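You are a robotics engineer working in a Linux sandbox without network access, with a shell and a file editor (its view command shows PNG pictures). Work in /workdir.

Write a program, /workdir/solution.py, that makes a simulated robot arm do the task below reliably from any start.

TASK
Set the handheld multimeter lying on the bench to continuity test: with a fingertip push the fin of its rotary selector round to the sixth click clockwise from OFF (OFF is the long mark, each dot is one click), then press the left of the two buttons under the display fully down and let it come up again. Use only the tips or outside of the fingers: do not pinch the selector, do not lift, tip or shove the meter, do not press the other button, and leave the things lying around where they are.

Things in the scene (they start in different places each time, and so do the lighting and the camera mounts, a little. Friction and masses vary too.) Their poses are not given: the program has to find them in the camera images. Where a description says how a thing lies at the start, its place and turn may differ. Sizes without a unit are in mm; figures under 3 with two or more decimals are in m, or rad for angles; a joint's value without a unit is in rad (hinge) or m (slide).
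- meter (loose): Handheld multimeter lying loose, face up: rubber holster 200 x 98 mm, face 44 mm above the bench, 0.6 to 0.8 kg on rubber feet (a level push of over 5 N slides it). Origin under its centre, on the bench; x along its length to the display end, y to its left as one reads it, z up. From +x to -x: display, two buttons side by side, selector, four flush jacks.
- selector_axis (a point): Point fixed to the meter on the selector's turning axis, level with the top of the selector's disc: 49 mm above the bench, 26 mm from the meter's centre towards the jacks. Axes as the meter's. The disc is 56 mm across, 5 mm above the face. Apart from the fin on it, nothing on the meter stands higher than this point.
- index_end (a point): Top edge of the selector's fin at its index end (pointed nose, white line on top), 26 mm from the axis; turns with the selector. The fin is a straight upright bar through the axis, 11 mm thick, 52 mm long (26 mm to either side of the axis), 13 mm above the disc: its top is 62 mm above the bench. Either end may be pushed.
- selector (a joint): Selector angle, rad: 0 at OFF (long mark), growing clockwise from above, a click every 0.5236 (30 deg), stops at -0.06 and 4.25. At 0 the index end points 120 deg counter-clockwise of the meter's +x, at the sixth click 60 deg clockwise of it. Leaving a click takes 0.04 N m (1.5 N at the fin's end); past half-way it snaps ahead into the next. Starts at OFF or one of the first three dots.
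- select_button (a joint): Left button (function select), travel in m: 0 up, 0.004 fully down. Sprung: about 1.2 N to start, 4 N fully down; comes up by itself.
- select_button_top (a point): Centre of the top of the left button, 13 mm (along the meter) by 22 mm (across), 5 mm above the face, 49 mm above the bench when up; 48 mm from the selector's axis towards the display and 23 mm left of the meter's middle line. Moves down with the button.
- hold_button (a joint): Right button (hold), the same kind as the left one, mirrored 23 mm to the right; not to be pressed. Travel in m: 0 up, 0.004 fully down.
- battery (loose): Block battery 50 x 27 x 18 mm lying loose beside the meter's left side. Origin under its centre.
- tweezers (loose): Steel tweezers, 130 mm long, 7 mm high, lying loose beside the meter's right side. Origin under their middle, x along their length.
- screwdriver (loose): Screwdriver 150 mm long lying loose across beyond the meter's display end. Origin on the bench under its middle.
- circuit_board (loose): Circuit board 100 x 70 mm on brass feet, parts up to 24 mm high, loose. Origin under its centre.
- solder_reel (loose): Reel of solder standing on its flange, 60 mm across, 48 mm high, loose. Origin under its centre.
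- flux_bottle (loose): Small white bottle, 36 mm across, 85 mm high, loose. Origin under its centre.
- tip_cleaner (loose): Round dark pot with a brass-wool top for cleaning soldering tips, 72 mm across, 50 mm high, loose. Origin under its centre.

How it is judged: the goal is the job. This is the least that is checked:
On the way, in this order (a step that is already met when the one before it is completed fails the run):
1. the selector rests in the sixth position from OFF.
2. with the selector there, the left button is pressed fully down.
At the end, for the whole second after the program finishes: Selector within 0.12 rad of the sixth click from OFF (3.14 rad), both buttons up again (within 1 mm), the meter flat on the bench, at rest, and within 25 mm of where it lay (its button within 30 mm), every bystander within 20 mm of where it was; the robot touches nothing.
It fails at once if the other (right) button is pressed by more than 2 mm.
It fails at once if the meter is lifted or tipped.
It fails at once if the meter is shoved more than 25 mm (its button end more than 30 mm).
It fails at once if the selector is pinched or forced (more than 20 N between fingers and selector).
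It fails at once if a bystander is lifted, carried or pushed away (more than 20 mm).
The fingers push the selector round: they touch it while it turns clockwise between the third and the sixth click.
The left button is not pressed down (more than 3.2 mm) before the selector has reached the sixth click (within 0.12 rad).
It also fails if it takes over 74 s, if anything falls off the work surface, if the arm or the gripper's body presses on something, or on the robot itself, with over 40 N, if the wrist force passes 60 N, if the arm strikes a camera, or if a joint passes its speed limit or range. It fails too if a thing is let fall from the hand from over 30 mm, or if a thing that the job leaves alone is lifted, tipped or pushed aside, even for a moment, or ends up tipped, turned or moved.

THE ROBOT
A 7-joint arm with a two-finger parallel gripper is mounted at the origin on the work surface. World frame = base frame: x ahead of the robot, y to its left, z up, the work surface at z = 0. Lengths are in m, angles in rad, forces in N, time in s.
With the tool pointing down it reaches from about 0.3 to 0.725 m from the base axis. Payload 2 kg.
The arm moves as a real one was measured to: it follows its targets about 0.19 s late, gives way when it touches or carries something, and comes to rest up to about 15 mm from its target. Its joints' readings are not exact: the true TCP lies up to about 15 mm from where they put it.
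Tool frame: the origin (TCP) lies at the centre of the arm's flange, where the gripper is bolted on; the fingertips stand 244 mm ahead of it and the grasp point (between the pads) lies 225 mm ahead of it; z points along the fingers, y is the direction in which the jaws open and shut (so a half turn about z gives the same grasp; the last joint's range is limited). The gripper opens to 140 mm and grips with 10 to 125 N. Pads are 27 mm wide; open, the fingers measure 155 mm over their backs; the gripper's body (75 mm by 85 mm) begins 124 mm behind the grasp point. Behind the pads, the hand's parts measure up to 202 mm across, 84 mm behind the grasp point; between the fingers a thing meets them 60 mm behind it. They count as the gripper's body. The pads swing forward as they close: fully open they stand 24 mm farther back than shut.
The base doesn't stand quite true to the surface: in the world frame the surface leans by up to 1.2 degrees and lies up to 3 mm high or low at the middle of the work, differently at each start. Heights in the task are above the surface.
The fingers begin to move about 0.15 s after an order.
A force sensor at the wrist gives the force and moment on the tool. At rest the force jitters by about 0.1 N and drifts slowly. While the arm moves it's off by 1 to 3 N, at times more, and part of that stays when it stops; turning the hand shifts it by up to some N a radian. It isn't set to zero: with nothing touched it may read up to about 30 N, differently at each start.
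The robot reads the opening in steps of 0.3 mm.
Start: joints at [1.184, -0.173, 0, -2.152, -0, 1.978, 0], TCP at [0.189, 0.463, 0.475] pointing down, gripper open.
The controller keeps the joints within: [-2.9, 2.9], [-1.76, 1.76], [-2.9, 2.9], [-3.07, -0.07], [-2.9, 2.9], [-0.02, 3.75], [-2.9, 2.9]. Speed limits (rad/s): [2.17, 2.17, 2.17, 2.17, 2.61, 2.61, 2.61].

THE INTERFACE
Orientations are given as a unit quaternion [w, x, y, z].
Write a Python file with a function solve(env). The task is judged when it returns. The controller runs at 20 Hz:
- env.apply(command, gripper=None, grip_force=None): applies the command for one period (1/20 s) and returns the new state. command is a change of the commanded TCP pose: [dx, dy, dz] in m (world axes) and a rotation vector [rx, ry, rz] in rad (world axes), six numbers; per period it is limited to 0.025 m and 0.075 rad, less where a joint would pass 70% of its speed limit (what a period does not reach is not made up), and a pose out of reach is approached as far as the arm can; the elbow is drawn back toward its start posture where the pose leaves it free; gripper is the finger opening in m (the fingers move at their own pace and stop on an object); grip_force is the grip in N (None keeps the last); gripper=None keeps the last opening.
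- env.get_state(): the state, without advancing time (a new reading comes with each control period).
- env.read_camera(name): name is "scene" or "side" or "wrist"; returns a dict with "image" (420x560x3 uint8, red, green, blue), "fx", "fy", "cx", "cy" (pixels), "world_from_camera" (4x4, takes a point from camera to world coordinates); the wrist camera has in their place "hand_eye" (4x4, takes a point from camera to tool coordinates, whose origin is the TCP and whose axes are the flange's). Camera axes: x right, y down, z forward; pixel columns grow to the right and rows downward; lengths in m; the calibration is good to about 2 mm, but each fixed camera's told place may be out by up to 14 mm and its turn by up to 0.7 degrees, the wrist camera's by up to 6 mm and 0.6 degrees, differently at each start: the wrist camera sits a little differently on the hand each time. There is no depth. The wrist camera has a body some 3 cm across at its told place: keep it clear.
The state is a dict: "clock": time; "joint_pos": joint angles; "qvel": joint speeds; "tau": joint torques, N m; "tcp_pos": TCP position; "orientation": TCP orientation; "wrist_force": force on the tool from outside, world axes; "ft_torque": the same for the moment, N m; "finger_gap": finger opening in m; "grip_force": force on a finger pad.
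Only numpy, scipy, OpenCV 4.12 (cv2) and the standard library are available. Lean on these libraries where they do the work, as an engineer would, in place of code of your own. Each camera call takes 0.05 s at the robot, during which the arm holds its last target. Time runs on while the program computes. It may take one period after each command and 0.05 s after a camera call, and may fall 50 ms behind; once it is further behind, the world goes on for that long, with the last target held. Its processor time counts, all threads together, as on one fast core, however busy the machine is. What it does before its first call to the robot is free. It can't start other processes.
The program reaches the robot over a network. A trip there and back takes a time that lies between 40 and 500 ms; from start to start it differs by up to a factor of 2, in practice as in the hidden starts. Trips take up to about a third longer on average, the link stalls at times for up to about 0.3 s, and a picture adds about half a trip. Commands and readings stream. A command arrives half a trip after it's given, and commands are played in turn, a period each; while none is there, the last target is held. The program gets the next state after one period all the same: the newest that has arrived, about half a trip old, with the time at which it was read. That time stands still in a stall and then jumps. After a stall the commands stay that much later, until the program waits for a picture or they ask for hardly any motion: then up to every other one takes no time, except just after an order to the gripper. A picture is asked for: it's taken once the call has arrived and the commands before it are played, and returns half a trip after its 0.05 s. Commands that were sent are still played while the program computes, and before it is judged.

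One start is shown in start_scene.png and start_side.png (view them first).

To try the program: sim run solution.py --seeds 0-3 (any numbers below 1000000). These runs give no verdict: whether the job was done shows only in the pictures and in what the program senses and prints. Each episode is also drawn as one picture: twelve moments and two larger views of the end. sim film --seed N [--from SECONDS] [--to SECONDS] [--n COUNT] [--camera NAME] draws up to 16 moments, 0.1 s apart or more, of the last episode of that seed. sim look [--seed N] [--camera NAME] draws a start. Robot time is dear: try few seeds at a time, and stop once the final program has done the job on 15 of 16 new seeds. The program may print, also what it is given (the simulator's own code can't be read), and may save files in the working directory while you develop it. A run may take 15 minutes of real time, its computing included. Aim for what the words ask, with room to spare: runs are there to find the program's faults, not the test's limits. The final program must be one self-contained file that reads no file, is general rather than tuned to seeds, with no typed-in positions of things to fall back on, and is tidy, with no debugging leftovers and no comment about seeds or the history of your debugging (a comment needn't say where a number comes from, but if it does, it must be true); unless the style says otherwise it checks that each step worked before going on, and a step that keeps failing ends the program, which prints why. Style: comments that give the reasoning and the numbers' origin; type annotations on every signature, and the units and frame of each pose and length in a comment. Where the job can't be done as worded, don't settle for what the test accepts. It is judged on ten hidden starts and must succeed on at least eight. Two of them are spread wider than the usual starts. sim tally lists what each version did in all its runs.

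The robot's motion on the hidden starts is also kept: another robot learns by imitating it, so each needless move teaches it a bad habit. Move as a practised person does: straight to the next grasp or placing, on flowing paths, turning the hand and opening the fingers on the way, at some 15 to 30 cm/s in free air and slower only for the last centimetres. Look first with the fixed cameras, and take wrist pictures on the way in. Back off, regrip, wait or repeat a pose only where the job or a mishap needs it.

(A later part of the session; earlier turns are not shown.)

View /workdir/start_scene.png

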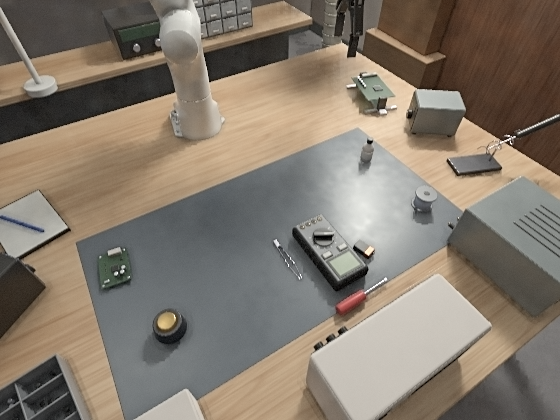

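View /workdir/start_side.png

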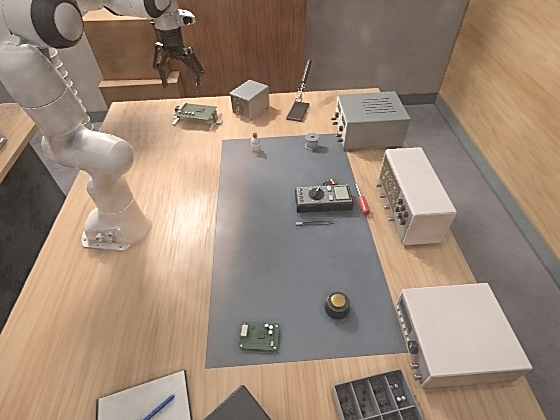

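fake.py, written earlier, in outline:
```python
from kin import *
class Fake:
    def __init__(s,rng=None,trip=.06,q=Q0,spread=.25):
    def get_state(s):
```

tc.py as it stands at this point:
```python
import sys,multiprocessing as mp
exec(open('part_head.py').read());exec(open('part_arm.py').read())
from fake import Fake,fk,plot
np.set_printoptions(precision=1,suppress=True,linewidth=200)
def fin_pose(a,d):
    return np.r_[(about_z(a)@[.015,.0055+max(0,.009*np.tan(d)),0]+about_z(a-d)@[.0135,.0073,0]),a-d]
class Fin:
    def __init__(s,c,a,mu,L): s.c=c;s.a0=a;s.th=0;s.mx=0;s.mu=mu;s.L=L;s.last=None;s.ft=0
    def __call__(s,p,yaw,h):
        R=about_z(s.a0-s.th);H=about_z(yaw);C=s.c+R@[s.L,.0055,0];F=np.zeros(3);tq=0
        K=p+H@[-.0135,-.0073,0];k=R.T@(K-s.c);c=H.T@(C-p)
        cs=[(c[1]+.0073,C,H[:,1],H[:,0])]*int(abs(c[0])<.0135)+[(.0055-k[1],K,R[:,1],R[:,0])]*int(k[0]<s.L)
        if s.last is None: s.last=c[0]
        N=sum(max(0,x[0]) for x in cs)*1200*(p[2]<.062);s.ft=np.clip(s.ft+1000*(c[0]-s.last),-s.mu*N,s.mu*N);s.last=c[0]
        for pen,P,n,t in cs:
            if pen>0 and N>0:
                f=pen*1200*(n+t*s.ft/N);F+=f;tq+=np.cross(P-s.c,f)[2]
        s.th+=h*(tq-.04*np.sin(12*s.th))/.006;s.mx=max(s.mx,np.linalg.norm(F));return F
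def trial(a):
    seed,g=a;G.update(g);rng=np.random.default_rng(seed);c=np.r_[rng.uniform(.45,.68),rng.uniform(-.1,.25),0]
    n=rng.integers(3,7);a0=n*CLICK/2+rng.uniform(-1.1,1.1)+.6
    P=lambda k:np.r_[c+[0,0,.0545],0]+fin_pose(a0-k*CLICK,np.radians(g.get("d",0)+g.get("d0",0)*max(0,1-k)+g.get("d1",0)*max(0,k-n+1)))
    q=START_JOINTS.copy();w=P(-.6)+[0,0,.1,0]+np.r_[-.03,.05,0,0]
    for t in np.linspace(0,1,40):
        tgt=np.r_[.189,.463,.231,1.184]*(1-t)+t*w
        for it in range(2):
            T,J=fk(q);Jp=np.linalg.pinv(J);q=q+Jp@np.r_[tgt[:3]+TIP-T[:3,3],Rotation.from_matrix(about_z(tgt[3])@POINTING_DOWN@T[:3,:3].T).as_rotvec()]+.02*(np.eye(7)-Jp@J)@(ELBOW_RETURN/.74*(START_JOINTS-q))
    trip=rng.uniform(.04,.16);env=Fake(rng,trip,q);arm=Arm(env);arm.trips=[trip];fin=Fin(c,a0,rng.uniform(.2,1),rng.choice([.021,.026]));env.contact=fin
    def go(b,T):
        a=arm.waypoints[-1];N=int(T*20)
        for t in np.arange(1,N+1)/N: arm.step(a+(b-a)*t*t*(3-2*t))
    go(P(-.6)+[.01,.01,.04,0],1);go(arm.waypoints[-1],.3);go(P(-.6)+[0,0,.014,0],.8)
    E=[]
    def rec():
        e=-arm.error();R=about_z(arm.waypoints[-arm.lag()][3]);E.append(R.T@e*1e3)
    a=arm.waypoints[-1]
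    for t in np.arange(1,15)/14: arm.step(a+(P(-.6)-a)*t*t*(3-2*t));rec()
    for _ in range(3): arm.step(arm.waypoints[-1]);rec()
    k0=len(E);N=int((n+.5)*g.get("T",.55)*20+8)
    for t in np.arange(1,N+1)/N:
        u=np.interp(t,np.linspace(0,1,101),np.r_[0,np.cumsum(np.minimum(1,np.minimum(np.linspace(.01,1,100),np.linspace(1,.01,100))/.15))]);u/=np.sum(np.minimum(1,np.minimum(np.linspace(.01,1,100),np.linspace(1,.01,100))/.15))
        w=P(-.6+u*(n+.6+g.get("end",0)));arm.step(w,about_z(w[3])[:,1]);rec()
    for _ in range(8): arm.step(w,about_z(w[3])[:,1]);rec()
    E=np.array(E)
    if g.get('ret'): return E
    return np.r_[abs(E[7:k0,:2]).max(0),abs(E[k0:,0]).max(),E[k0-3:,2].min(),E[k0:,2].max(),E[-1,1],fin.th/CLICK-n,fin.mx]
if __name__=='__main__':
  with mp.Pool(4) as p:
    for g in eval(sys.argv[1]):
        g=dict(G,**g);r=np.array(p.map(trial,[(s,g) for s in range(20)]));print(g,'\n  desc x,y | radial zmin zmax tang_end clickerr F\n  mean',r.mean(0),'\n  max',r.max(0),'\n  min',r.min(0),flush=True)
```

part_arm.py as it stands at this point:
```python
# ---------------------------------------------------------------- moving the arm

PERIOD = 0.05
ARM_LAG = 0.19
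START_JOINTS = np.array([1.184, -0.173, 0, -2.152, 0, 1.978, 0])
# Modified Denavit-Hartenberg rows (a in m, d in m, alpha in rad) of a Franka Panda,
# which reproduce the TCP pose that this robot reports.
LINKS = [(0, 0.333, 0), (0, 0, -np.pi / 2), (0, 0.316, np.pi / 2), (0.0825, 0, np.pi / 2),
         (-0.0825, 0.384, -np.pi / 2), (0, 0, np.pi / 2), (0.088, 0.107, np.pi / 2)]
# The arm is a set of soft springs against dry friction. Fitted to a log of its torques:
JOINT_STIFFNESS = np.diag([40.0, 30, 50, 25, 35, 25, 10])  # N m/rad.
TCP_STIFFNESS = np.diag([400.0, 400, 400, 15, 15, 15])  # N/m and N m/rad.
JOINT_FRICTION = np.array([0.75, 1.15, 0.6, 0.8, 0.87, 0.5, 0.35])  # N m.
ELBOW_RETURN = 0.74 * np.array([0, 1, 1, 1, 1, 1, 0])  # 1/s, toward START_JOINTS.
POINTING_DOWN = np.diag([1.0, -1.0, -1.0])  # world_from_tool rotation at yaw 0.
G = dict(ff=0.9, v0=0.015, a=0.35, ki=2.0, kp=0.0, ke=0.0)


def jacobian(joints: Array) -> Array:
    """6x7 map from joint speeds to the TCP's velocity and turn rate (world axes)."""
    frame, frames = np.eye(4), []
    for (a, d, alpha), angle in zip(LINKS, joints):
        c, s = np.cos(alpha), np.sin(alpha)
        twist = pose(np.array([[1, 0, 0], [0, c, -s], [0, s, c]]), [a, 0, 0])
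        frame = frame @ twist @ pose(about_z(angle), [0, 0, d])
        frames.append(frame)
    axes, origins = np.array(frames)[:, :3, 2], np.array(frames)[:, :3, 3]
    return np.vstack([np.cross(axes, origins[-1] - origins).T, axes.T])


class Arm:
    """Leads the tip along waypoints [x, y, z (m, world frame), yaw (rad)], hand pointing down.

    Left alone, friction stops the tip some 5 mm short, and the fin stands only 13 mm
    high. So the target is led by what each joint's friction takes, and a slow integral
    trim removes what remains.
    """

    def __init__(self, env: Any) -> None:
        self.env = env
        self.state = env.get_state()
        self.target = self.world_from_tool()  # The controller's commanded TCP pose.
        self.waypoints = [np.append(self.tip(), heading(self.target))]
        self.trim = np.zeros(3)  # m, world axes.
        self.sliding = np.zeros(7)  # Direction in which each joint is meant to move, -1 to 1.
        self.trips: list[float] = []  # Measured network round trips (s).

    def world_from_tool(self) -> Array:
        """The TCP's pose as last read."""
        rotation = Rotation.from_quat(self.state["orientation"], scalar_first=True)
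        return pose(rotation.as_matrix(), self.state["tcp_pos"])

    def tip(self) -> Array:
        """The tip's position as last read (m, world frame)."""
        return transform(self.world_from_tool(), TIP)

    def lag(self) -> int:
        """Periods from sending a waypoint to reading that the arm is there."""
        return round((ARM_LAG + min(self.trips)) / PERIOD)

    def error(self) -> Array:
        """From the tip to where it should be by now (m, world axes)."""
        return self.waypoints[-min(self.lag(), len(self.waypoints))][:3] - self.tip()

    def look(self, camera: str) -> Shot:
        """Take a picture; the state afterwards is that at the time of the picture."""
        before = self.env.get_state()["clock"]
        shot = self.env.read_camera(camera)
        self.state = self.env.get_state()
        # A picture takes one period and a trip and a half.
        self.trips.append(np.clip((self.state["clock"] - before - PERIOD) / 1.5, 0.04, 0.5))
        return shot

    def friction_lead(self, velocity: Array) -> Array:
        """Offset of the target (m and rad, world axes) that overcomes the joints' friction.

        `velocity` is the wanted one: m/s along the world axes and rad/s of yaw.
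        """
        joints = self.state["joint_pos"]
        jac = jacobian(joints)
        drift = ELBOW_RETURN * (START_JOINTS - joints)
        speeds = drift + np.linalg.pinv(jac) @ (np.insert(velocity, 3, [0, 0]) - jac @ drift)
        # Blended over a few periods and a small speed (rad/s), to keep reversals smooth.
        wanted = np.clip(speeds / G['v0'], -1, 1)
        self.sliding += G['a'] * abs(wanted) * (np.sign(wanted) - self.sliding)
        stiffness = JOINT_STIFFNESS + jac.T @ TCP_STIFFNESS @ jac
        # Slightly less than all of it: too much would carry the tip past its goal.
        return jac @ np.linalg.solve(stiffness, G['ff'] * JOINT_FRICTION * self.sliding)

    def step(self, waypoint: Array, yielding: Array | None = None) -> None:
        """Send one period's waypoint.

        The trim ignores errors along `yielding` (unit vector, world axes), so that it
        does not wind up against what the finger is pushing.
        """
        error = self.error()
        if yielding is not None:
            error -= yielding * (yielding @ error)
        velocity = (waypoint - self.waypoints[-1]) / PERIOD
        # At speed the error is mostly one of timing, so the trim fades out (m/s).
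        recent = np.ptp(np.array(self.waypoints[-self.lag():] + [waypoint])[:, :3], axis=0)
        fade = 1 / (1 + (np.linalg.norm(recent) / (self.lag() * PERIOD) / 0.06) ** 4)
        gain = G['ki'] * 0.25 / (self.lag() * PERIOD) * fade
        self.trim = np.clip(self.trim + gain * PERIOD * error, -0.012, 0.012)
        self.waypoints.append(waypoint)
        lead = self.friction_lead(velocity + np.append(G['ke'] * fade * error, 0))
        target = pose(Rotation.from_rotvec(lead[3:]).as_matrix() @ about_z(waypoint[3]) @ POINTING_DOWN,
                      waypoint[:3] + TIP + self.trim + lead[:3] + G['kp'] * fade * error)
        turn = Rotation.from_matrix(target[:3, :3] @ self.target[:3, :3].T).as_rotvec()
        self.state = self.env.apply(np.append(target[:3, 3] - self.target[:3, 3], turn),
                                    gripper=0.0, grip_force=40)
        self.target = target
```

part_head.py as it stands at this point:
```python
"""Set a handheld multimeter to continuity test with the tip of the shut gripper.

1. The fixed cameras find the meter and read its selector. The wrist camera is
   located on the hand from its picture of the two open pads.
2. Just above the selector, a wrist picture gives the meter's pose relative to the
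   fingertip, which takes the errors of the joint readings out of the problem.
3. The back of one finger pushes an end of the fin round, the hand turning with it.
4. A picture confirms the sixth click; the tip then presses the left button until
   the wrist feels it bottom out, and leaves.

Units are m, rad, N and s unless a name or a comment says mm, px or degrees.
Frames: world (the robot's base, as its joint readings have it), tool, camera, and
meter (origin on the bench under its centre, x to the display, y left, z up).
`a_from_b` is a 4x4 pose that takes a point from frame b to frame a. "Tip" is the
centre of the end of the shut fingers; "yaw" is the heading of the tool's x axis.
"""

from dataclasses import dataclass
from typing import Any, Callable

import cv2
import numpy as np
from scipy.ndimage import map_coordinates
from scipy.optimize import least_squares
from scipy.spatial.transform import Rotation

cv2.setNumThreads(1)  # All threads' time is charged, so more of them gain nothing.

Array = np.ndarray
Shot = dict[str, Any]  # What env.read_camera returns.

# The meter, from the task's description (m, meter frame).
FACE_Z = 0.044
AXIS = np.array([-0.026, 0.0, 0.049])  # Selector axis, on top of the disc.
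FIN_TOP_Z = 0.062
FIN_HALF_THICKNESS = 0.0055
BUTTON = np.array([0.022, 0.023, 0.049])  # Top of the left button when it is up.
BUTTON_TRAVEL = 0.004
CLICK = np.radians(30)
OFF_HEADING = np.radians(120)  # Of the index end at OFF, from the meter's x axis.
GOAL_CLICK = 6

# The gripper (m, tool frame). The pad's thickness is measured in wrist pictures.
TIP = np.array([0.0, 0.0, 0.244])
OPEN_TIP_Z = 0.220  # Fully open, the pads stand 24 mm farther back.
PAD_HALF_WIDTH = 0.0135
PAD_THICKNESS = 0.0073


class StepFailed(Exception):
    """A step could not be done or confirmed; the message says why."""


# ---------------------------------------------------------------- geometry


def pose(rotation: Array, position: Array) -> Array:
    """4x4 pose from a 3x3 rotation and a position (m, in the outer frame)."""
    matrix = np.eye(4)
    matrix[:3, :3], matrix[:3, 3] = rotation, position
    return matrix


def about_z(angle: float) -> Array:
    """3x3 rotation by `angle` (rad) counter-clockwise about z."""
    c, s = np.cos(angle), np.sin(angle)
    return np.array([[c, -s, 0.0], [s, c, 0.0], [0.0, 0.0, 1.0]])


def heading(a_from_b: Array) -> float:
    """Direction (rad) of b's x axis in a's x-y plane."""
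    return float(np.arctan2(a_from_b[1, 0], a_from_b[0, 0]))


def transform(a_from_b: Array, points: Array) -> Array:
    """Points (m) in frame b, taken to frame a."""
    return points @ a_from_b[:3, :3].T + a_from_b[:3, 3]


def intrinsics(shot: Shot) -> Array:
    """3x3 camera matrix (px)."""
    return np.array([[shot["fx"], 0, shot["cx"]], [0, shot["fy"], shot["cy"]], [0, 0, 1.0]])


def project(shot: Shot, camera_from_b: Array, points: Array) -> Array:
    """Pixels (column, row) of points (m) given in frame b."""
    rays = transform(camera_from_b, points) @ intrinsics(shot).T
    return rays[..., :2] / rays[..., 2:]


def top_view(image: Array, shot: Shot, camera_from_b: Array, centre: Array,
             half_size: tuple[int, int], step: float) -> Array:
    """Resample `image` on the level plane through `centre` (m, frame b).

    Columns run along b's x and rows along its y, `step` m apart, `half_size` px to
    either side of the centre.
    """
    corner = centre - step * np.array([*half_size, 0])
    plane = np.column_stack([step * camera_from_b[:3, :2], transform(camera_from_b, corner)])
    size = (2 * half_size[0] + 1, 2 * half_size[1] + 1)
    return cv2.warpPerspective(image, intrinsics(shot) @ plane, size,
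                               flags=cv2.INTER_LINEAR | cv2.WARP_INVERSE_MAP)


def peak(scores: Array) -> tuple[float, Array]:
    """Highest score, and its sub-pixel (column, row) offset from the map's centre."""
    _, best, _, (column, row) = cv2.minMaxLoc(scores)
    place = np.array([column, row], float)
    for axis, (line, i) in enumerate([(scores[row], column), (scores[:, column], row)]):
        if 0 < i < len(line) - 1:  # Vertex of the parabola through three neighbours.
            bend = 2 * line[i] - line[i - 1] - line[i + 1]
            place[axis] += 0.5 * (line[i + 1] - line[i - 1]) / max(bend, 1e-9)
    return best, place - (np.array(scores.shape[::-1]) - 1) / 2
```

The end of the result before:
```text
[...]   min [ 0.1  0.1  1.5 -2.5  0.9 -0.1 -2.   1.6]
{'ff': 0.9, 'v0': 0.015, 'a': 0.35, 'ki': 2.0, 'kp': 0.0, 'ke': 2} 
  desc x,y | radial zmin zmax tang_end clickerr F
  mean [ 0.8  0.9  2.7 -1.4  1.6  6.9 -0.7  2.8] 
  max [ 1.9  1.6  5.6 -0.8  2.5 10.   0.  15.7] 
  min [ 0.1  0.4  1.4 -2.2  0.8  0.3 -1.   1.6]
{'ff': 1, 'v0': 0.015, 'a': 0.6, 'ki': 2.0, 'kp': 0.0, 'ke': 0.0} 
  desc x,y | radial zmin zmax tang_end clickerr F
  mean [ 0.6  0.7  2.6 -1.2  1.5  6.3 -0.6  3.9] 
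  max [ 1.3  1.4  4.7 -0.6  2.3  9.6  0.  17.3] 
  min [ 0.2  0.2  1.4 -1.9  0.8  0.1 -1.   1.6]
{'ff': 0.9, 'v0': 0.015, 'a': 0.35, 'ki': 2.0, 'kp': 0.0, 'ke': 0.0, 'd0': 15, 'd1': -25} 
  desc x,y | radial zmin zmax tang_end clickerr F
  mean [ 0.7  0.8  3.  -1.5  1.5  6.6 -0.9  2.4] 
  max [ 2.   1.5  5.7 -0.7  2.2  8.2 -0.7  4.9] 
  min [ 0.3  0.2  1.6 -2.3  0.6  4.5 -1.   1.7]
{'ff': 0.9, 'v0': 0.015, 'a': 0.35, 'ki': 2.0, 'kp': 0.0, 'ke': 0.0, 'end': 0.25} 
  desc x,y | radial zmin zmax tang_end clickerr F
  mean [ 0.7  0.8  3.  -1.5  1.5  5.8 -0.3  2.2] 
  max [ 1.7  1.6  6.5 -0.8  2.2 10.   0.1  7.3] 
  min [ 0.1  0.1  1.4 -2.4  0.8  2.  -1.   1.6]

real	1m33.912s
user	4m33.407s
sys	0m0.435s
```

```bash
cd /workdir; python - <<'E'
s=open('part_arm.py').read()
def rep(a,b):
    global s
    assert s.count(a)==1,a
    s=s.replace(a,b)
rep('''    def friction_lead(self, velocity: Array) -> Array:
        """Offset of the target (m and rad, world axes) that overcomes the joints' friction.

        `velocity` is the wanted one: m/s along the world axes and rad/s of yaw.
''','''    def lead(self, velocity: Array, push: Array) -> Array:
        """Offset of the target (m and rad, world axes) that overcomes friction and gives `push`.

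        `velocity` is the wanted one: m/s along the world axes and rad/s of yaw. `push`
        is the force (N, world axes) that the tip is to exert.
''')
rep('''        return jac @ np.linalg.solve(stiffness, G['ff'] * JOINT_FRICTION * self.sliding)''','''        friction = G['ff'] * JOINT_FRICTION * self.sliding
        wrench = np.append(push, np.cross(POINTING_DOWN @ TIP, push))
        return jac @ np.linalg.solve(stiffness, friction + jac.T @ wrench)''')
rep('yielding: Array | None = None','push: Array = NO_PUSH')
rep('''        """Send one period's waypoint.

        The trim ignores errors along `yielding` (unit vector, world axes), so that it
        does not wind up against what the finger is pushing.
        """
        error = self.error()
        if yielding is not None:
            error -= yielding * (yielding @ error)
''','''        """Send one period's waypoint, with the tip exerting `push` (N, world axes)."""
        error = self.error()
        if push.any():  # The trim must not wind up against what is being pushed.
            error -= push * (push @ error) / (push @ push)
''')
rep("self.friction_lead(velocity + np.append(G['ke'] * fade * error, 0))","self.lead(velocity + np.append(G['ke'] * fade * error, 0), push)")
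rep("G = dict(ff=0.9, v0=0.015, a=0.35","NO_PUSH = np.zeros(3)\nG = dict(ff=0.95, v0=0.015, a=0.5")
open('part_arm.py','w').write(s)
s=open('tc.py').read()
s=s.replace("arm.step(w,about_z(w[3])[:,1])","arm.step(w,-about_z(w[3])[:,1]*g.get('F',1.2)*min(1,t*N/8))").replace('[.015,.0055+max(0,.009*','[G.get("r",.014),.0055+max(0,.009*').replace('G.update(g);','G.clear();G.update(g);')
open('tc.py','w').write(s)
E
time OMP_NUM_THREADS=1 python tc.py "[dict(),dict(F=1.6,end=-.1),dict(F=1.6,d=-5),dict(T=.8),dict(T=.8,ki=3),dict(T=.8,ke=2),dict(T=.8,kp=.4),dict(T=.8,d0=15,d1=-25)]"
```

```text
{'ff': 0.95, 'v0': 0.015, 'a': 0.5, 'ki': 2.0, 'kp': 0.0, 'ke': 0.0} 
  desc x,y | radial zmin zmax tang_end clickerr F
  mean [ 0.7  0.7  2.3 -1.3  2.   0.6 -0.1  2.2] 
  max [ 1.5  1.3  4.6 -0.6  2.7  6.9  0.1  2.8] 
  min [ 0.2  0.1  1.5 -2.3  1.4 -1.5 -0.8  1.7]
{'ff': 0.95, 'v0': 0.015, 'a': 0.5, 'ki': 2.0, 'kp': 0.0, 'ke': 0.0, 'F': 1.6, 'end': -0.1} 
  desc x,y | radial zmin zmax tang_end clickerr F
  mean [ 0.7  0.7  2.2 -1.3  2.2 -1.2  0.   2.3] 
  max [ 1.5  1.3  4.5 -0.7  2.8  5.1  0.1  2.8] 
  min [ 0.2  0.1  1.3 -2.1  1.5 -2.5 -0.7  1.8]
{'ff': 0.95, 'v0': 0.015, 'a': 0.5, 'ki': 2.0, 'kp': 0.0, 'ke': 0.0, 'F': 1.6, 'd': -5} 
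  desc x,y | radial zmin zmax tang_end clickerr F
  mean [ 0.7  0.7  2.2 -1.3  2.3 -1.   0.   2.4] 
  max [ 1.5  1.4  4.4 -0.7  2.8  4.8  0.1  2.9] 
  min [ 0.2  0.2  1.2 -2.1  1.6 -2.1 -0.6  1.9]
{'ff': 0.95, 'v0': 0.015, 'a': 0.5, 'ki': 2.0, 'kp': 0.0, 'ke': 0.0, 'T': 0.8} 
  desc x,y | radial zmin zmax tang_end clickerr F
  mean [ 0.7  0.7  2.2 -1.4  2.   0.7 -0.1  2.1] 
  max [ 1.5  1.3  4.1 -0.7  2.6  7.1  0.1  2.5] 
  min [ 0.2  0.1  1.2 -2.4  1.4 -1.5 -0.8  1.7]
{'ff': 0.95, 'v0': 0.015, 'a': 0.5, 'ki': 3, 'kp': 0.0, 'ke': 0.0, 'T': 0.8} 
  desc x,y | radial zmin zmax tang_end clickerr F
  mean [ 0.9  1.   2.2 -1.8  2.2  0.7 -0.1  2.1] 
  max [ 1.9  1.7  3.8 -0.8  3.1  7.7  0.1  2.8] 
  min [ 0.1  0.3  1.2 -2.9  1.2 -2.  -0.9  1.7]
{'ff': 0.95, 'v0': 0.015, 'a': 0.5, 'ki': 2.0, 'kp': 0.0, 'ke': 2, 'T': 0.8} 
  desc x,y | radial zmin zmax tang_end clickerr F
  mean [ 0.8  0.8  2.2 -1.3  2.   0.7 -0.1  2. ] 
  max [ 1.6  1.7  4.2 -0.7  2.5  7.1  0.1  2.5] 
  min [ 0.2  0.3  1.3 -2.2  1.  -1.5 -0.8  1.7]
{'ff': 0.95, 'v0': 0.015, 'a': 0.5, 'ki': 2.0, 'kp': 0.4, 'ke': 0.0, 'T': 0.8} 
  desc x,y | radial zmin zmax tang_end clickerr F
  mean [ 0.6  0.7  2.1 -1.6  2.4  0.5 -0.1  2. ] 
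  max [ 1.   1.6  3.8 -0.8  3.   6.8  0.1  2.4] 
  min [ 0.1  0.2  1.1 -2.3  1.6 -1.5 -0.8  1.7]
{'ff': 0.95, 'v0': 0.015, 'a': 0.5, 'ki': 2.0, 'kp': 0.0, 'ke': 0.0, 'T': 0.8, 'd0': 15, 'd1': -25} 
  desc x,y | radial zmin zmax tang_end clickerr F
  mean [ 0.7  0.7  2.4 -1.5  2.   2.4 -0.4  2.2] 
  max [ 1.7  1.3  4.4 -0.8  2.6  6.6  0.1  2.5] 
  min [ 0.3  0.2  1.5 -2.5  0.9 -1.9 -0.9  1.9]

real	1m52.554s
user	5m8.935s
sys	0m0.426s
```

```bash
cd /workdir; python - <<'E'
s=open('part_arm.py').read()
a=s.index('NO_PUSH = np');b=s.index('def jacobian')
s=s[:a]+'''YAW_RATE = 1.25  # rad/s: under the 1.5 rad/s beyond which commands are cut short.
STALL_PERIODS = 7  # How much later than usual a stall of the link can leave the arm.


'''+s[b:s.index('class Arm')]+'''def waypoint(tip: Array, yaw: float, push: Array | tuple[float, ...] = (0, 0, 0)) -> Array:
    """The tip's place (m), the hand's yaw (rad) and the force the tip exerts (N); world frame."""
    return np.concatenate([tip, [yaw], push])


def raised(point: Array, height: float) -> Array:
    """The waypoint `height` (m) above `point`, pushing on nothing."""
    return waypoint(point[:3] + [0, 0, height], point[3])


def bezier(*controls: Array) -> Array:
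    """Closely spaced waypoints along the Bezier curve with these control points."""
    return BPoly(np.array(controls)[:, None], [0, 1])(np.linspace(0, 1, 100))


class Arm:
    """Leads the tip along waypoints, the hand pointing down and the fingers shut.

    Left alone, friction stops the tip some 5 mm short and each newton deflects it some
    3 mm, whereas the fin stands only 13 mm high. So the controller's target is led by
    what friction and the push take, and a slow integral trim removes what remains.
    """

    def __init__(self, env: Any) -> None:
        self.env = env
        self.state = env.get_state()
        self.target = self.world_from_tool()  # The controller's commanded TCP pose.
        self.sent = [waypoint(self.tip(), heading(self.target))]  # One per period.
        self.trim = np.zeros(3)  # m, world axes.
        self.sliding = np.zeros(7)  # Direction in which each joint is meant to move, -1 to 1.
        self.trip = 0.5  # Shortest network round trip (s) measured so far.

    def world_from_tool(self) -> Array:
        """The TCP's pose as last read."""
        rotation = Rotation.from_quat(self.state["orientation"], scalar_first=True)
        return pose(rotation.as_matrix(), self.state["tcp_pos"])

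    def tip(self) -> Array:
        """The tip's position as last read (m, world frame)."""
        return transform(self.world_from_tool(), TIP)

    def lag(self) -> int:
        """Periods from sending a waypoint to reading that the arm is there."""
        return round((ARM_LAG + self.trip) / PERIOD)

    def error(self) -> Array:
        """From the tip to the nearest recent waypoint (m, world axes): lateness is no error."""
        offsets = np.array(self.sent[-self.lag() - STALL_PERIODS:])[:, :3] - self.tip()
        return offsets[np.argmin(np.linalg.norm(offsets, axis=1))]

    def look(self, camera: str) -> Shot:
        """Take a picture; the state afterwards is about as old as the picture."""
        before = self.env.get_state()["clock"]
        shot = self.env.read_camera(camera)
        self.state = self.env.get_state()
        # A picture takes a period, and a trip and a half; no trip is under 0.04 s.
        self.trip = min(self.trip, max((self.state["clock"] - before - PERIOD) / 1.5, 0.04))
        return shot

    def lead(self, velocity: Array, push: Array) -> Array:
        """Offset of the target (m and rad, world axes) that overcomes friction and gives `push`.

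        `velocity` is the wanted one (m/s along the world axes, rad/s of yaw), and `push`
        the force (N, world axes) that the tip is to exert.
        """
        joints = self.state["joint_pos"]
        jac = jacobian(joints)
        drift = ELBOW_RETURN * (START_JOINTS - joints)
        speeds = drift + np.linalg.pinv(jac) @ (np.insert(velocity, 3, [0, 0]) - jac @ drift)
        # A reversal is spread over a few periods, and over more below 0.015 rad/s.
        self.sliding += 0.5 * np.minimum(abs(speeds) / 0.015, 1) * (np.sign(speeds) - self.sliding)
        # Slightly less than all the friction, as too much would carry the tip past its goal.
        torque = 0.95 * JOINT_FRICTION * self.sliding
        torque += jac.T @ np.append(push, np.cross(POINTING_DOWN @ TIP, push))
        return jac @ np.linalg.solve(JOINT_STIFFNESS + jac.T @ TCP_STIFFNESS @ jac, torque)

    def step(self, point: Array) -> None:
        """Send one period's waypoint."""
        error, push = self.error(), point[4:]
        if np.linalg.norm(push) > 0.5:  # The trim must not wind up against what is pushed.
            error -= push * (push @ error) / (push @ push)
        # Half the error is taken up per lag, which is well damped. Above 0.06 m/s the
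        # error is mostly corner cutting, so the trim fades out.
        recent = self.sent[-self.lag():]
        speed = np.linalg.norm(point[:3] - recent[0][:3]) / (len(recent) * PERIOD)
        gain = 0.5 / self.lag() / (1 + (speed / 0.06) ** 4)
        self.trim = np.clip(self.trim + gain * error, -0.012, 0.012)
        lead = self.lead((point - self.sent[-1])[:4] / PERIOD, push)
        self.sent.append(point)

        rotation = Rotation.from_rotvec(lead[3:]).as_matrix() @ about_z(point[3]) @ POINTING_DOWN
        position = point[:3] - POINTING_DOWN @ TIP + self.trim + lead[:3]
        turn = Rotation.from_matrix(rotation @ self.target[:3, :3].T).as_rotvec()
        command = np.append(position - self.target[:3, 3], turn)
        self.target = pose(rotation, position)
        self.state = self.env.apply(command, gripper=0.0, grip_force=40)

    def follow(self, path: Array, speed: float, ramp: float, slack: float = np.inf) -> bool:
        """Run along `path` at up to `speed` (m/s), taking `ramp` (s) to start and to stop.

        Stops and returns False if something holds the tip over `slack` (m) off the path.
        """
        # The last joint turns by the change of yaw less that of the arm's bearing.
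        wrist = path[:, 3] - np.arctan2(path[:, 1], path[:, 0])
        legs = np.maximum.reduce([np.linalg.norm(np.diff(path[:, :3], axis=0), axis=1) / speed,
                                  abs(np.diff(path[:, 3])) / YAW_RATE,
                                  abs(np.diff(wrist)) / YAW_RATE])
        times = np.append(0, np.cumsum(legs + 1e-6))  # s, at full speed.
        ticks = np.arange(0.5, (max(times[-1], ramp) + ramp) / PERIOD) * PERIOD
        pace = np.sin(np.pi / 2 * np.minimum(np.minimum(ticks, ticks[::-1]) / ramp, 1)) ** 2
        for point in make_interp_spline(times, path, k=1)(times[-1] * np.cumsum(pace) / pace.sum()):
            self.step(point)
            if np.linalg.norm(self.error()) > slack:
                self.sent.append(waypoint(self.tip(), point[3]))  # Go on from where the tip is.
                return False
        return True

    def settle(self) -> None:
        """Hold the last waypoint until the arm, which lags, has as good as stopped."""
        for _ in range(self.lag() + 2 * STALL_PERIODS):
            self.step(self.sent[-1])
            twist = jacobian(self.state["joint_pos"]) @ self.state["qvel"]
            speed = np.linalg.norm(twist[:3] + np.cross(twist[3:], POINTING_DOWN @ TIP))
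            # Slow enough (m/s, rad/s) for a picture and a reading to agree within 1 mm.
            if speed < 0.015 and abs(twist[5]) < 0.1:
                return


'''
open('part_arm.py','w').write(s)
s=open('part_head.py').read()
s=s.replace('from typing import Any, Callable','from typing import Any').replace('from scipy.ndimage','from scipy.interpolate import BPoly, make_interp_spline\nfrom scipy.ndimage')
open('part_head.py','w').write(s)
E
cat > part_task.py <<'E'
# ---------------------------------------------------------------- the job

TRIES = 3
PUSH_Z = 0.0545  # m above the bench: the tip clears the disc by 5.5 mm, overlaps the fin by 7.5.
# The first look is 40 mm above the fin: joint readings, bench and tracking add up to 25 mm.
LOOK_HEIGHT = FIN_TOP_Z + 0.040 - PUSH_Z  # m above PUSH_Z.
INNER_RADIUS = 0.014  # m from the axis to the pad's near edge: it covers 12 mm of the fin's end.
RUN_UP = 0.008  # m between finger and fin on the way down.
TURN_PUSH = 1.4  # N: about what leaving a click takes at the fin's end.
MAX_TURN_PUSH = 3.5  # N: well short of the 5 N that slides the meter.
PRESS_PUSH = 8.0  # N: twice what holds the button fully down.
PRESS_FELT = 6.0  # N: the button's 4 N, plus 2 N for the sensor's error.
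WRIST_RANGE = 2.78  # rad to either side, of the last joint's 2.9.


@dataclass
class Stroke:
    """One push of the fin from the click `start` to the sixth."""

    start: int
    end_heading: float  # rad, world frame, unwrapped: where the pushed end points at first.
    flip: float  # rad: 0 if the index end is pushed, pi if the other.
    yaw_limits: tuple[float, float]  # rad, world frame: what the last joint allows.

    def point(self, world_from_meter: Array, click: float, gap: float, push: float) -> Array:
        """Waypoint `gap` (m) behind the fin when that is at `click`, pushing with `push` (N).

        The finger's broad back lies along the fin with the tool's x axis pointing
        outward, so the wrist camera has the selector in view and nothing has to slide.
        """
        way = 1 if self.start < GOAL_CLICK else -1  # Clockwise, unless it went too far.
        fin_heading = OFF_HEADING - click * CLICK + self.flip  # Meter frame.
        wanted_yaw = self.end_heading - (click - self.start) * CLICK
        yaw = np.clip(wanted_yaw, *self.yaw_limits)
        skew = yaw - wanted_yaw  # Not 0 only at the end of the last joint's range.
        # Where the pad's near corner goes (m; x along the fin). If the skew swings the
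        # pad's far end toward the fin, the corner stands off to make room.
        stand_off = max(0.0, -way * np.tan(skew)) * (0.024 - INNER_RADIUS)
        corner = np.array([INNER_RADIUS, way * (FIN_HALF_THICKNESS + stand_off + gap), 0])
        centre = corner + about_z(skew) @ [PAD_HALF_WIDTH, way * PAD_THICKNESS, 0]
        tip = about_z(fin_heading) @ centre + [AXIS[0], AXIS[1], PUSH_Z]
        force = world_from_meter[:3, :3] @ about_z(fin_heading) @ [0, -way * push, 0]
        return waypoint(transform(world_from_meter, tip), yaw, force)


def plan_stroke(world_from_meter: Array, click: int, yaw: float) -> Stroke:
    """Choose the end of the fin to push, for a hand now at `yaw` (rad, world frame)."""
    axis = transform(world_from_meter, AXIS)
    bearing = np.arctan2(axis[1], axis[0])  # The last joint's angle is about bearing - yaw.
    limits = (bearing - WRIST_RANGE, bearing + WRIST_RANGE)
    index_heading = heading(world_from_meter) + OFF_HEADING - click * CLICK

    def cost(stroke: Stroke) -> float:
        """Above all stay in the joint's range; then turn the hand least on the way in."""
        ends = stroke.end_heading - np.array([0, GOAL_CLICK - click]) * CLICK
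        return 100 * np.sum(abs(ends - np.clip(ends, *limits))) + abs(ends[0] - yaw)

    return min((Stroke(click, index_heading + half_turns * np.pi, half_turns % 2 * np.pi, limits)
                for half_turns in range(-3, 4)), key=cost)


class Job:
    """The steps of the task, and what is known of the meter."""

    def __init__(self, env: Any) -> None:
        self.arm = Arm(env)
        wrist, gap = self.arm.look("wrist"), self.arm.state["finger_gap"]
        self.arm.step(self.arm.sent[-1])  # The fingers shut while the bench is looked at.
        fixed = [self.arm.look("scene"), self.arm.look("side")]
        self.camera_from_tool = calibrate_wrist(wrist, gap)
        self.world_from_meter, click = find_meter(fixed)
        self.selector = float(click)  # Clicks from OFF, as last seen.

    def observe(self, reach: float) -> Shot:
        """Update the meter's pose, believed good to `reach` (m), from a wrist picture."""
        self.arm.settle()
        shot = self.arm.look("wrist")
        world_from_camera = self.arm.world_from_tool() @ np.linalg.inv(self.camera_from_tool)
        guess = np.linalg.inv(world_from_camera) @ self.world_from_meter
        self.world_from_meter = world_from_camera @ locate_meter(
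            shot, self.camera_from_tool, guess, reach)
        DEBUG['obs'](self)
        return shot

    def observe_selector(self, reach: float) -> None:
        """As observe, and read the selector too."""
        shot = self.observe(reach)
        tool_from_meter = np.linalg.inv(self.arm.world_from_tool()) @ self.world_from_meter
        self.selector = read_selector(shot, self.camera_from_tool @ tool_from_meter)
        print('   selector %.2f' % self.selector, int(DEBUG['line']))  # DEBUG

    def tip_on_meter(self) -> Array:
        """The tip's position (m, meter frame)."""
        return transform(np.linalg.inv(self.world_from_meter), self.arm.tip())

    def at_goal(self) -> bool:
        """Whether the selector is in the sixth click, or so near that it drops in."""
        return abs(self.selector - GOAL_CLICK) < 0.3

    def plan(self) -> Stroke:
        """The stroke for the selector as last seen."""
        return plan_stroke(self.world_from_meter, round(self.selector), self.arm.sent[-1][3])

    def approach(self) -> None:
        """Go to just above where the stroke begins, and look from there."""
        stroke = self.plan()
        start = stroke.point(self.world_from_meter, stroke.start, RUN_UP, 0)
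        for attempt in range(TRIES):
            # Standing 15 mm outward keeps the fingers from hiding the white line. If the
            # view is poor all the same, a higher one from farther out shows more.
            outward = about_z(start[3]) @ [0.015 + 0.025 * attempt, 0, 0]
            goal = raised(waypoint(start[:3] + outward, start[3]), LOOK_HEIGHT + 0.02 * attempt)
            # Stay high, clear of the clutter, until the hand is nearly there.
            here = self.arm.sent[-1]
            level = max(here[2], goal[2])
            self.arm.follow(bezier(here, raised(here, level - here[2]),
                                   raised(goal, level - goal[2]), goal), 0.3, 0.6)
            try:
                self.observe_selector(0.05)
                return
            except StepFailed as failure:
                print(f"Poor view of the meter: {failure}.")
        raise StepFailed("the wrist camera cannot make out the meter")

    def push_fin(self) -> None:
        """Come down behind the fin and push it round to the sixth click."""
        arm, meter, stroke = self.arm, self.world_from_meter, self.plan()
        start = stroke.point(meter, stroke.start, RUN_UP, 0)
        # All the sideways travel is done before the tip is down at the fin's height.
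        arm.follow(bezier(arm.sent[-1], raised(start, 0.035), raised(start, 0.025), start),
                   0.08, 0.45)
        arc = [stroke.point(meter, click, 0, TURN_PUSH)
               for click in np.linspace(stroke.start, GOAL_CLICK, 60)]
        # At 0.028 m/s, about two clicks a second, the trim keeps up with the curve. A tip
        # held 10 mm back is pushing with nearly the 5 N that slides the meter.
        if not arm.follow(np.array([start, *arc]), 0.028, 0.3, slack=0.010):
            raise StepFailed("the finger was held up on its way round")
        arm.settle()
        # The arm may stick before the last click's crest. Lean harder, at 1.6 N/s, until
        # the tip is within 4 mm (under a third of a click) of the end.
        forward = arc[-1][4:] / TURN_PUSH
        for push in np.arange(TURN_PUSH, MAX_TURN_PUSH, 1.6 * PERIOD):
            if (arc[-1][:3] - arm.tip()) @ forward < 0.004:
                break
            arm.step(stroke.point(meter, GOAL_CLICK, 0, push))

    def turn_selector(self) -> None:
        """Bring the selector to the sixth click, confirmed by a picture."""
        for _ in range(TRIES):
            self.approach()
            if self.at_goal():
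                return
            if self.arm.state["finger_gap"] > 0.002:
                raise StepFailed("the fingers did not shut")
            try:
                self.push_fin()
                self.observe_selector(0.02)
                if self.at_goal():
                    return
                print(f"The selector is at {self.selector:.1f} clicks; trying again.")
            except StepFailed as failure:
                print(f"Turning is not confirmed: {failure}.")
            self.withdraw()
        raise StepFailed("the selector could not be set to the sixth click")

    def press_button(self) -> None:
        """Press the left button until it is felt and seen to be fully down."""
        arm = self.arm
        for _ in range(TRIES):
            here = arm.sent[-1]
            # Aim 2 mm short of the button's centre, so the tip keeps off the display's frame.
            aim = transform(self.world_from_meter, BUTTON - [0.002, 0, 0])
            top = waypoint(aim, here[3])
            # Up first, easing 3 mm per newton off what was pushed; over the fin; then down.
            lifted = raised(here, top[2] + 0.032 - here[2])
            lifted[:2] -= 0.003 * here[4:6]
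            above = raised(top, 0.030)
            arm.follow(bezier(here, lifted, lifted, above, above, raised(top, 0.003)), 0.12, 0.4)
            arm.settle()
            unloaded = arm.state["wrist_force"][2]  # N; the sensor has an offset.
            bottom = waypoint(aim - [0, 0, BUTTON_TRAVEL], here[3], (0, 0, -PRESS_PUSH))
            arm.follow(bezier(arm.sent[-1], bottom), 0.03, 0.25)
            # Lean on, at 6 N/s and up to 6 N more, until the button's stop is felt.
            for extra in np.arange(0, 6, 6 * PERIOD):
                if arm.state["wrist_force"][2] - unloaded > PRESS_FELT:
                    break
                arm.step(waypoint(bottom[:3], bottom[3], (0, 0, -PRESS_PUSH - extra)))
            try:
                self.observe(0.02)
            except StepFailed as failure:  # The pose from the last picture still serves.
                print(f"Judging the press by the joint readings: {failure}.")
            felt = arm.state["wrist_force"][2] - unloaded
            offset = self.tip_on_meter() - BUTTON  # m, meter axes.
            print('   press %.1f N' % felt, offset * 1e3)  # DEBUG
            # The tip's centre is on the button, and nearer its bottom than its top.
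            if (felt > PRESS_FELT and abs(offset[0]) < 0.0065 and abs(offset[1]) < 0.011
                    and offset[2] < -BUTTON_TRAVEL / 2):
                return
            print(f"The press is not confirmed ({felt:.1f} N, {np.round(1e3 * offset, 1)} mm).")
        raise StepFailed("the left button could not be pressed fully down")

    def withdraw(self) -> None:
        """Let go of the meter, straight up to the height of the first look."""
        here = self.arm.sent[-1]
        rise = transform(self.world_from_meter, [0, 0, PUSH_Z + LOOK_HEIGHT])[2] - here[2]
        if rise > 0.01:
            self.arm.follow(bezier(here, raised(here, 0.1 * rise), raised(here, rise)), 0.15, 0.4)


def solve(env: Any) -> None:
    """Turn the selector to the sixth click, then press and release the left button."""
    job = None
    try:
        job = Job(env)
        job.turn_selector()
        job.press_button()
        job.withdraw()
        job.observe_selector(0.02)
        if not job.at_goal():
            raise StepFailed(f"the selector ended at {job.selector:.1f} clicks")
        print("Done: the selector is at the sixth click; the left button was pressed and let go.")
    except StepFailed as failure:
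        print(f"Stopped: {failure}.")
        if job is not None:
            job.withdraw()
E
cat > part_dev.py <<'E'


import pickle, os, traceback
np.set_printoptions(precision=1, suppress=True, linewidth=200)
_solve = solve
def solve(env):
    L = dict(log=[], pics=[], obs=[])
    class W:
        def get_state(s): return env.get_state()
        def apply(s, c, **k):
            st = env.apply(c, **k); a = s.arm
            L['log'].append((c, st, a.sent[-1], a.trim.copy())); return st
        def read_camera(s, n):
            c = env.read_camera(n); L['pics'].append((n, c, env.get_state(), len(L['log']))); return c
    w = W(); init = Arm.__init__
    def ini(self, e): init(self, e); w.arm = self
    Arm.__init__ = ini
    def obs(job):
        M = job.world_from_meter; sc, P, px, e = DEBUG['fine']
        if not L['obs']: print('coarse', np.round(DEBUG['coarse'][0], 2).tolist(), DEBUG['contrast'], 'cal', DEBUG['cal'][0] * 1e3, 'trip %.2f' % job.arm.trip)
        L['obs'].append((len(L['log']), M, job.camera_from_tool))
        print('t=%.1f axis' % job.arm.state['clock'], transform(M, AXIS) * 1e3, 'yaw %.1f' % np.degrees(heading(M)), 'tip', job.tip_on_meter() * 1e3, 'match %.2f n=%d e=%.2f q7 %.2f' % (sc, len(P), e.max(), job.arm.state['joint_pos'][6]))
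    DEBUG['obs'] = obs
    try: _solve(w)
    finally:
        Arm.__init__ = init
        import hashlib
        f = 'data/r_%s.pkl' % hashlib.md5(L['pics'][1][1]['world_from_camera'].tobytes()).hexdigest()[:5]
        pickle.dump(L, open(f, 'wb')); print(f)
E
cat > build.sh <<'E'
(cat part_head.py; echo "DEBUG={}"; cat part_vision.py part_arm.py part_task.py part_dev.py) > dev.py
cat part_head.py part_vision.py part_arm.py part_task.py | grep -v DEBUG > solution.py
E
sh build.sh
cat > toff.py <<'E'
"""Whole job against the offline stand-in, with vision stubbed."""
import sys,multiprocessing as mp
exec(open('solution.py').read())
from fake import Fake,fk,plot
np.set_printoptions(precision=1,suppress=True,linewidth=200)
class Fin:
    def __init__(s,M,k,mu,L): s.M=M;s.c=transform(M,AXIS)*[1,1,0];s.a0=heading(M)+OFF_HEADING;s.th=k*CLICK;s.mx=0;s.mu=mu;s.L=L;s.last=None;s.ft=0;s.z=[];s.r=[];s.bz=0;s.land=0
    def __call__(s,p,yaw,h):
        R=about_z(s.a0-s.th);H=about_z(yaw);F=np.zeros(3);tq=0
        if R[:,0]@H[:,0]<0: R=R@about_z(np.pi)
        C=s.c+R@[s.L,.0055,0];K=p+H@[-.0135,-.0073,0];k=R.T@(K-s.c);c=H.T@(C-p)
        cs=[(c[1]+.0073,C,H[:,1],H[:,0])]*int(abs(c[0])<.0135)+[(.0055-k[1],K,R[:,1],R[:,0])]*int(0<k[0]<s.L)
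        cs=[x for x in cs if 0<x[0]<.005 and p[2]<.062]
        if s.last is None: s.last=c[0]
        N=sum(x[0] for x in cs)*1200;s.ft=np.clip(s.ft+1000*(c[0]-s.last),-s.mu*N,s.mu*N);s.last=c[0]
        for pen,P,n,t in cs:
            f=pen*1200*(n+t*s.ft/N);F+=f;tq+=np.cross(P-s.c,f)[2]
        if N>0 and s.th<5.6*CLICK: s.z.append(p[2]);s.r.append(k[0])
        s.th+=h*(tq-.04*np.sin(12*s.th))/.006;s.mx=max(s.mx,np.linalg.norm(F))
        b=transform(np.linalg.inv(s.M),p)-BUTTON
        if np.hypot(*b[:2])<.015 and b[2]<0: F[2]+=min(-b[2]*5000,1.2-700*b[2])+max(0,-b[2]-.004)*15000;s.bz=max(s.bz,F[2]);s.b=b
        return F
def trial(seed):
    global calibrate_wrist,find_meter,locate_meter,read_selector,print
    rng=np.random.default_rng(seed);M=pose(about_z(rng.uniform(-np.pi,np.pi)),[rng.uniform(.42,.68),rng.uniform(-.2,.28),0]);k=int(rng.integers(4))
    env=Fake(rng,rng.uniform(.04,.16));fin=env.contact=Fin(M,k,rng.uniform(.2,1),rng.choice([.021,.026]));msgs=[];mx=np.zeros(4);ap=env.apply
    def apply(c,**kw):
        q=env.qd;st=ap(c);mx[:]=np.maximum(mx,[np.linalg.norm(c[:3])/.025,np.linalg.norm(c[3:])/.075,max(abs(env.qd-q)/.05/.7/np.array([2.17]*4+[2.61]*3)),abs(env.qd[6])/2.9]);return st
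    env.apply=apply
    def cam(n):
        for _ in range(round((.05+1.5*env.trip)/.05)): ap(np.zeros(6))
        return {}
    env.read_camera=cam;print=lambda *a:msgs.append(a[0][:40])
    calibrate_wrist=lambda *a:np.eye(4);find_meter=lambda s:(pose(np.eye(3),rng.uniform(-.015,.015,3))@M,k)
    locate_meter=lambda *a:np.linalg.inv(fk(env.q)[0])@M;read_selector=lambda *a:fin.th/CLICK
    solve(env)
    return f'{seed} k{k} t={env.t:.1f} sel={fin.th/CLICK:.2f} F={fin.mx:.1f} z={min(fin.z)*1e3:.1f}..{max(fin.z)*1e3:.1f} r={min(fin.r)*1e3:.1f}..{max(fin.r)*1e3:.1f} press {fin.bz:.1f} {getattr(fin,"b",0)*1e3} lim {mx*100} {msgs[:-1]} {msgs[-1][:8]}'
if __name__=='__main__':
    with mp.Pool(4) as p: sys.stdout.write('\n'.join(p.map(trial,range(int(sys.argv[1]))))+'\n')
E
time OMP_NUM_THREADS=1 python toff.py 32
```

```text
0 k0 t=14.4 sel=6.00 F=2.8 z=52.9..57.9 r=11.5..15.3 press 17.4 [-1.7 -1.5 -0. ] lim [62.  78.4 53.3 99.8] [] Done: th
1 k3 t=11.6 sel=6.00 F=2.4 z=53.7..59.5 r=13.1..14.4 press 16.0 [-1.1  0.1 -0.3] lim [62.  74.  53.1 30.3] [] Done: th
2 k1 t=13.0 sel=6.00 F=2.4 z=53.6..56.6 r=12.8..14.0 press 17.9 [-2.8  0.3 -0. ] lim [42.2 63.9 77.8 98. ] [] Done: th
3 k3 t=10.1 sel=6.00 F=2.7 z=53.6..58.9 r=12.5..13.6 press 18.6 [-1.6 -0.1 -0.2] lim [62.1 77.2 49.2 29.4] [] Done: th
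4 k3 t=11.5 sel=6.00 F=2.6 z=53.5..57.3 r=13.0..15.7 press 19.0 [-2.5 -0.9 -0.2] lim [59.9 74.9 53.9 64.4] [] Done: th
5 k2 t=11.7 sel=6.00 F=2.6 z=53.8..56.3 r=14.0..15.5 press 17.6 [-2.1 -1.7 -0.3] lim [62.5 76.  53.9 81.9] [] Done: th
6 k2 t=12.4 sel=6.00 F=2.3 z=53.7..59.2 r=12.2..13.8 press 15.7 [-3.8 -0.7 -0.2] lim [62.7 69.5 58.2 45. ] [] Done: th
7 k3 t=10.8 sel=6.00 F=2.4 z=53.6..58.0 r=13.5..15.2 press 15.7 [-3.3  0.9 -0. ] lim [60.9 71.7 51.  38.3] [] Done: th
8 k2 t=15.2 sel=6.00 F=2.5 z=53.0..57.5 r=13.0..15.4 press 17.9 [-2.4 -0.1 -0.1] lim [62.1 74.7 55.9 71.3] ['The press is not confirmed (5.8 N, [-2.3'] Done: th
9 k2 t=12.3 sel=6.00 F=2.6 z=51.6..58.0 r=12.3..14.3 press 19.2 [-2.5 -1.2 -0. ] lim [63.3 79.2 52.1 71.6] [] Done: th
10 k2 t=11.7 sel=6.00 F=2.7 z=53.3..58.8 r=11.8..15.1 press 19.1 [-3.3 -0.8 -0.1] lim [61.5 76.8 50.3 59.6] [] Done: th
11 k2 t=11.4 sel=6.00 F=2.8 z=53.4..57.8 r=11.7..15.1 press 16.5 [-1.7 -1.  -0.3] lim [62.8 69.  62.4 58.5] [] Done: th
12 k0 t=13.6 sel=6.00 F=3.2 z=53.0..58.9 r=9.9..18.6 press 20.3 [-2.5 -1.1 -0.2] lim [62.6 75.1 54.2 83.8] [] Done: th
13 k3 t=10.8 sel=6.00 F=2.4 z=53.8..57.0 r=13.8..15.8 press 18.1 [-1.5  0.5 -0.2] lim [62.4 74.5 54.3 75.9] [] Done: th
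14 k1 t=13.0 sel=6.00 F=2.6 z=52.9..58.4 r=10.9..14.6 press 18.7 [-3.  -1.3 -0.1] lim [62.1 77.3 53.9 83.4] [] Done: th
15 k0 t=13.7 sel=6.00 F=2.6 z=53.2..57.9 r=12.7..15.5 press 17.7 [-1.1 -1.5 -0.1] lim [62.3 75.6 53.7 98.9] [] Done: th
16 k2 t=12.8 sel=6.00 F=2.2 z=53.5..61.1 r=12.8..13.8 press 16.9 [-1.4 -0.2 -0.2] lim [62.3 66.8 56.8 61.4] [] Done: th
17 k3 t=11.0 sel=6.00 F=2.2 z=53.4..56.4 r=13.3..14.7 press 17.8 [-2.   0.3 -0.1] lim [52.8 61.6 67.5 89.2] [] Done: th
18 k1 t=13.9 sel=6.00 F=2.4 z=52.8..59.0 r=12.3..14.6 press 16.8 [-1.6  0.4 -0.3] lim [61.5 76.3 54.1 55.1] [] Done: th
19 k3 t=11.6 sel=6.00 F=2.6 z=52.6..57.2 r=13.6..14.9 press 18.9 [-0.2  1.1 -0.2] lim [61.9 75.6 53.3 50.6] [] Done: th
20 k0 t=13.2 sel=6.00 F=2.4 z=53.4..57.6 r=12.2..15.4 press 17.6 [-2.2  0.5 -0.3] lim [62.4 77.2 51.4 74.8] [] Done: th
21 k1 t=12.7 sel=6.00 F=3.2 z=53.8..56.2 r=12.8..17.0 press 17.8 [-2.2  1.4 -0.2] lim [63.9 77.4 54.  93.4] [] Done: th
22 k1 t=12.2 sel=6.00 F=2.0 z=52.1..60.3 r=13.7..14.8 press 16.0 [-0.6  1.3 -0.1] lim [61.8 69.8 57.1 55.3] [] Done: th
23 k2 t=12.9 sel=6.00 F=2.3 z=53.5..56.8 r=12.3..15.6 press 16.3 [-1.7  0.6 -0.2] lim [63.4 63.8 77.3 91. ] [] Done: th
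24 k0 t=14.9 sel=6.00 F=2.5 z=52.4..61.2 r=11.5..16.6 press 16.8 [-2.   0.3 -0.1] lim [63.2 73.2 52.5 77.6] ['The press is not confirmed (5.5 N, [-3.3'] Done: th
25 k2 t=10.9 sel=6.00 F=2.3 z=53.0..58.0 r=13.0..14.2 press 17.7 [-2.6  2.1 -0.3] lim [62.4 69.4 59.8 73.5] [] Done: th
26 k1 t=12.9 sel=6.00 F=1.8 z=53.3..58.0 r=13.4..14.4 press 16.0 [-2.3 -0.9 -0.3] lim [61.7 69.8 60.  63.1] [] Done: th
27 k2 t=12.9 sel=6.00 F=2.3 z=53.6..56.8 r=12.5..14.6 press 18.3 [-1.5  0.5 -0. ] lim [62.4 61.8 73.6 91.6] [] Done: th
28 k3 t=10.5 sel=6.00 F=2.3 z=53.9..58.5 r=13.0..15.6 press 15.9 [-1.3  0.5 -0.1] lim [59.8 68.1 77.4 90.2] [] Done: th
29 k2 t=11.5 sel=6.00 F=2.3 z=53.5..57.7 r=13.5..15.3 press 18.2 [-4.   0.3 -0.2] lim [62.8 75.2 52.7 44.4] [] Done: th
30 k2 t=12.8 sel=6.00 F=2.3 z=53.7..57.4 r=12.5..14.8 press 17.4 [-2.6 -0.2 -0. ] lim [60.9 63.9 83.3 98.7] [] Done: th
31 k0 t=13.1 sel=6.00 F=2.2 z=53.6..58.9 r=12.4..14.8 press 17.5 [-2.1  0.8 -0.2] lim [62.5 69.1 58.  67.2] [] Done: th

real	0m30.880s
user	1m44.131s
sys	0m0.531s
```

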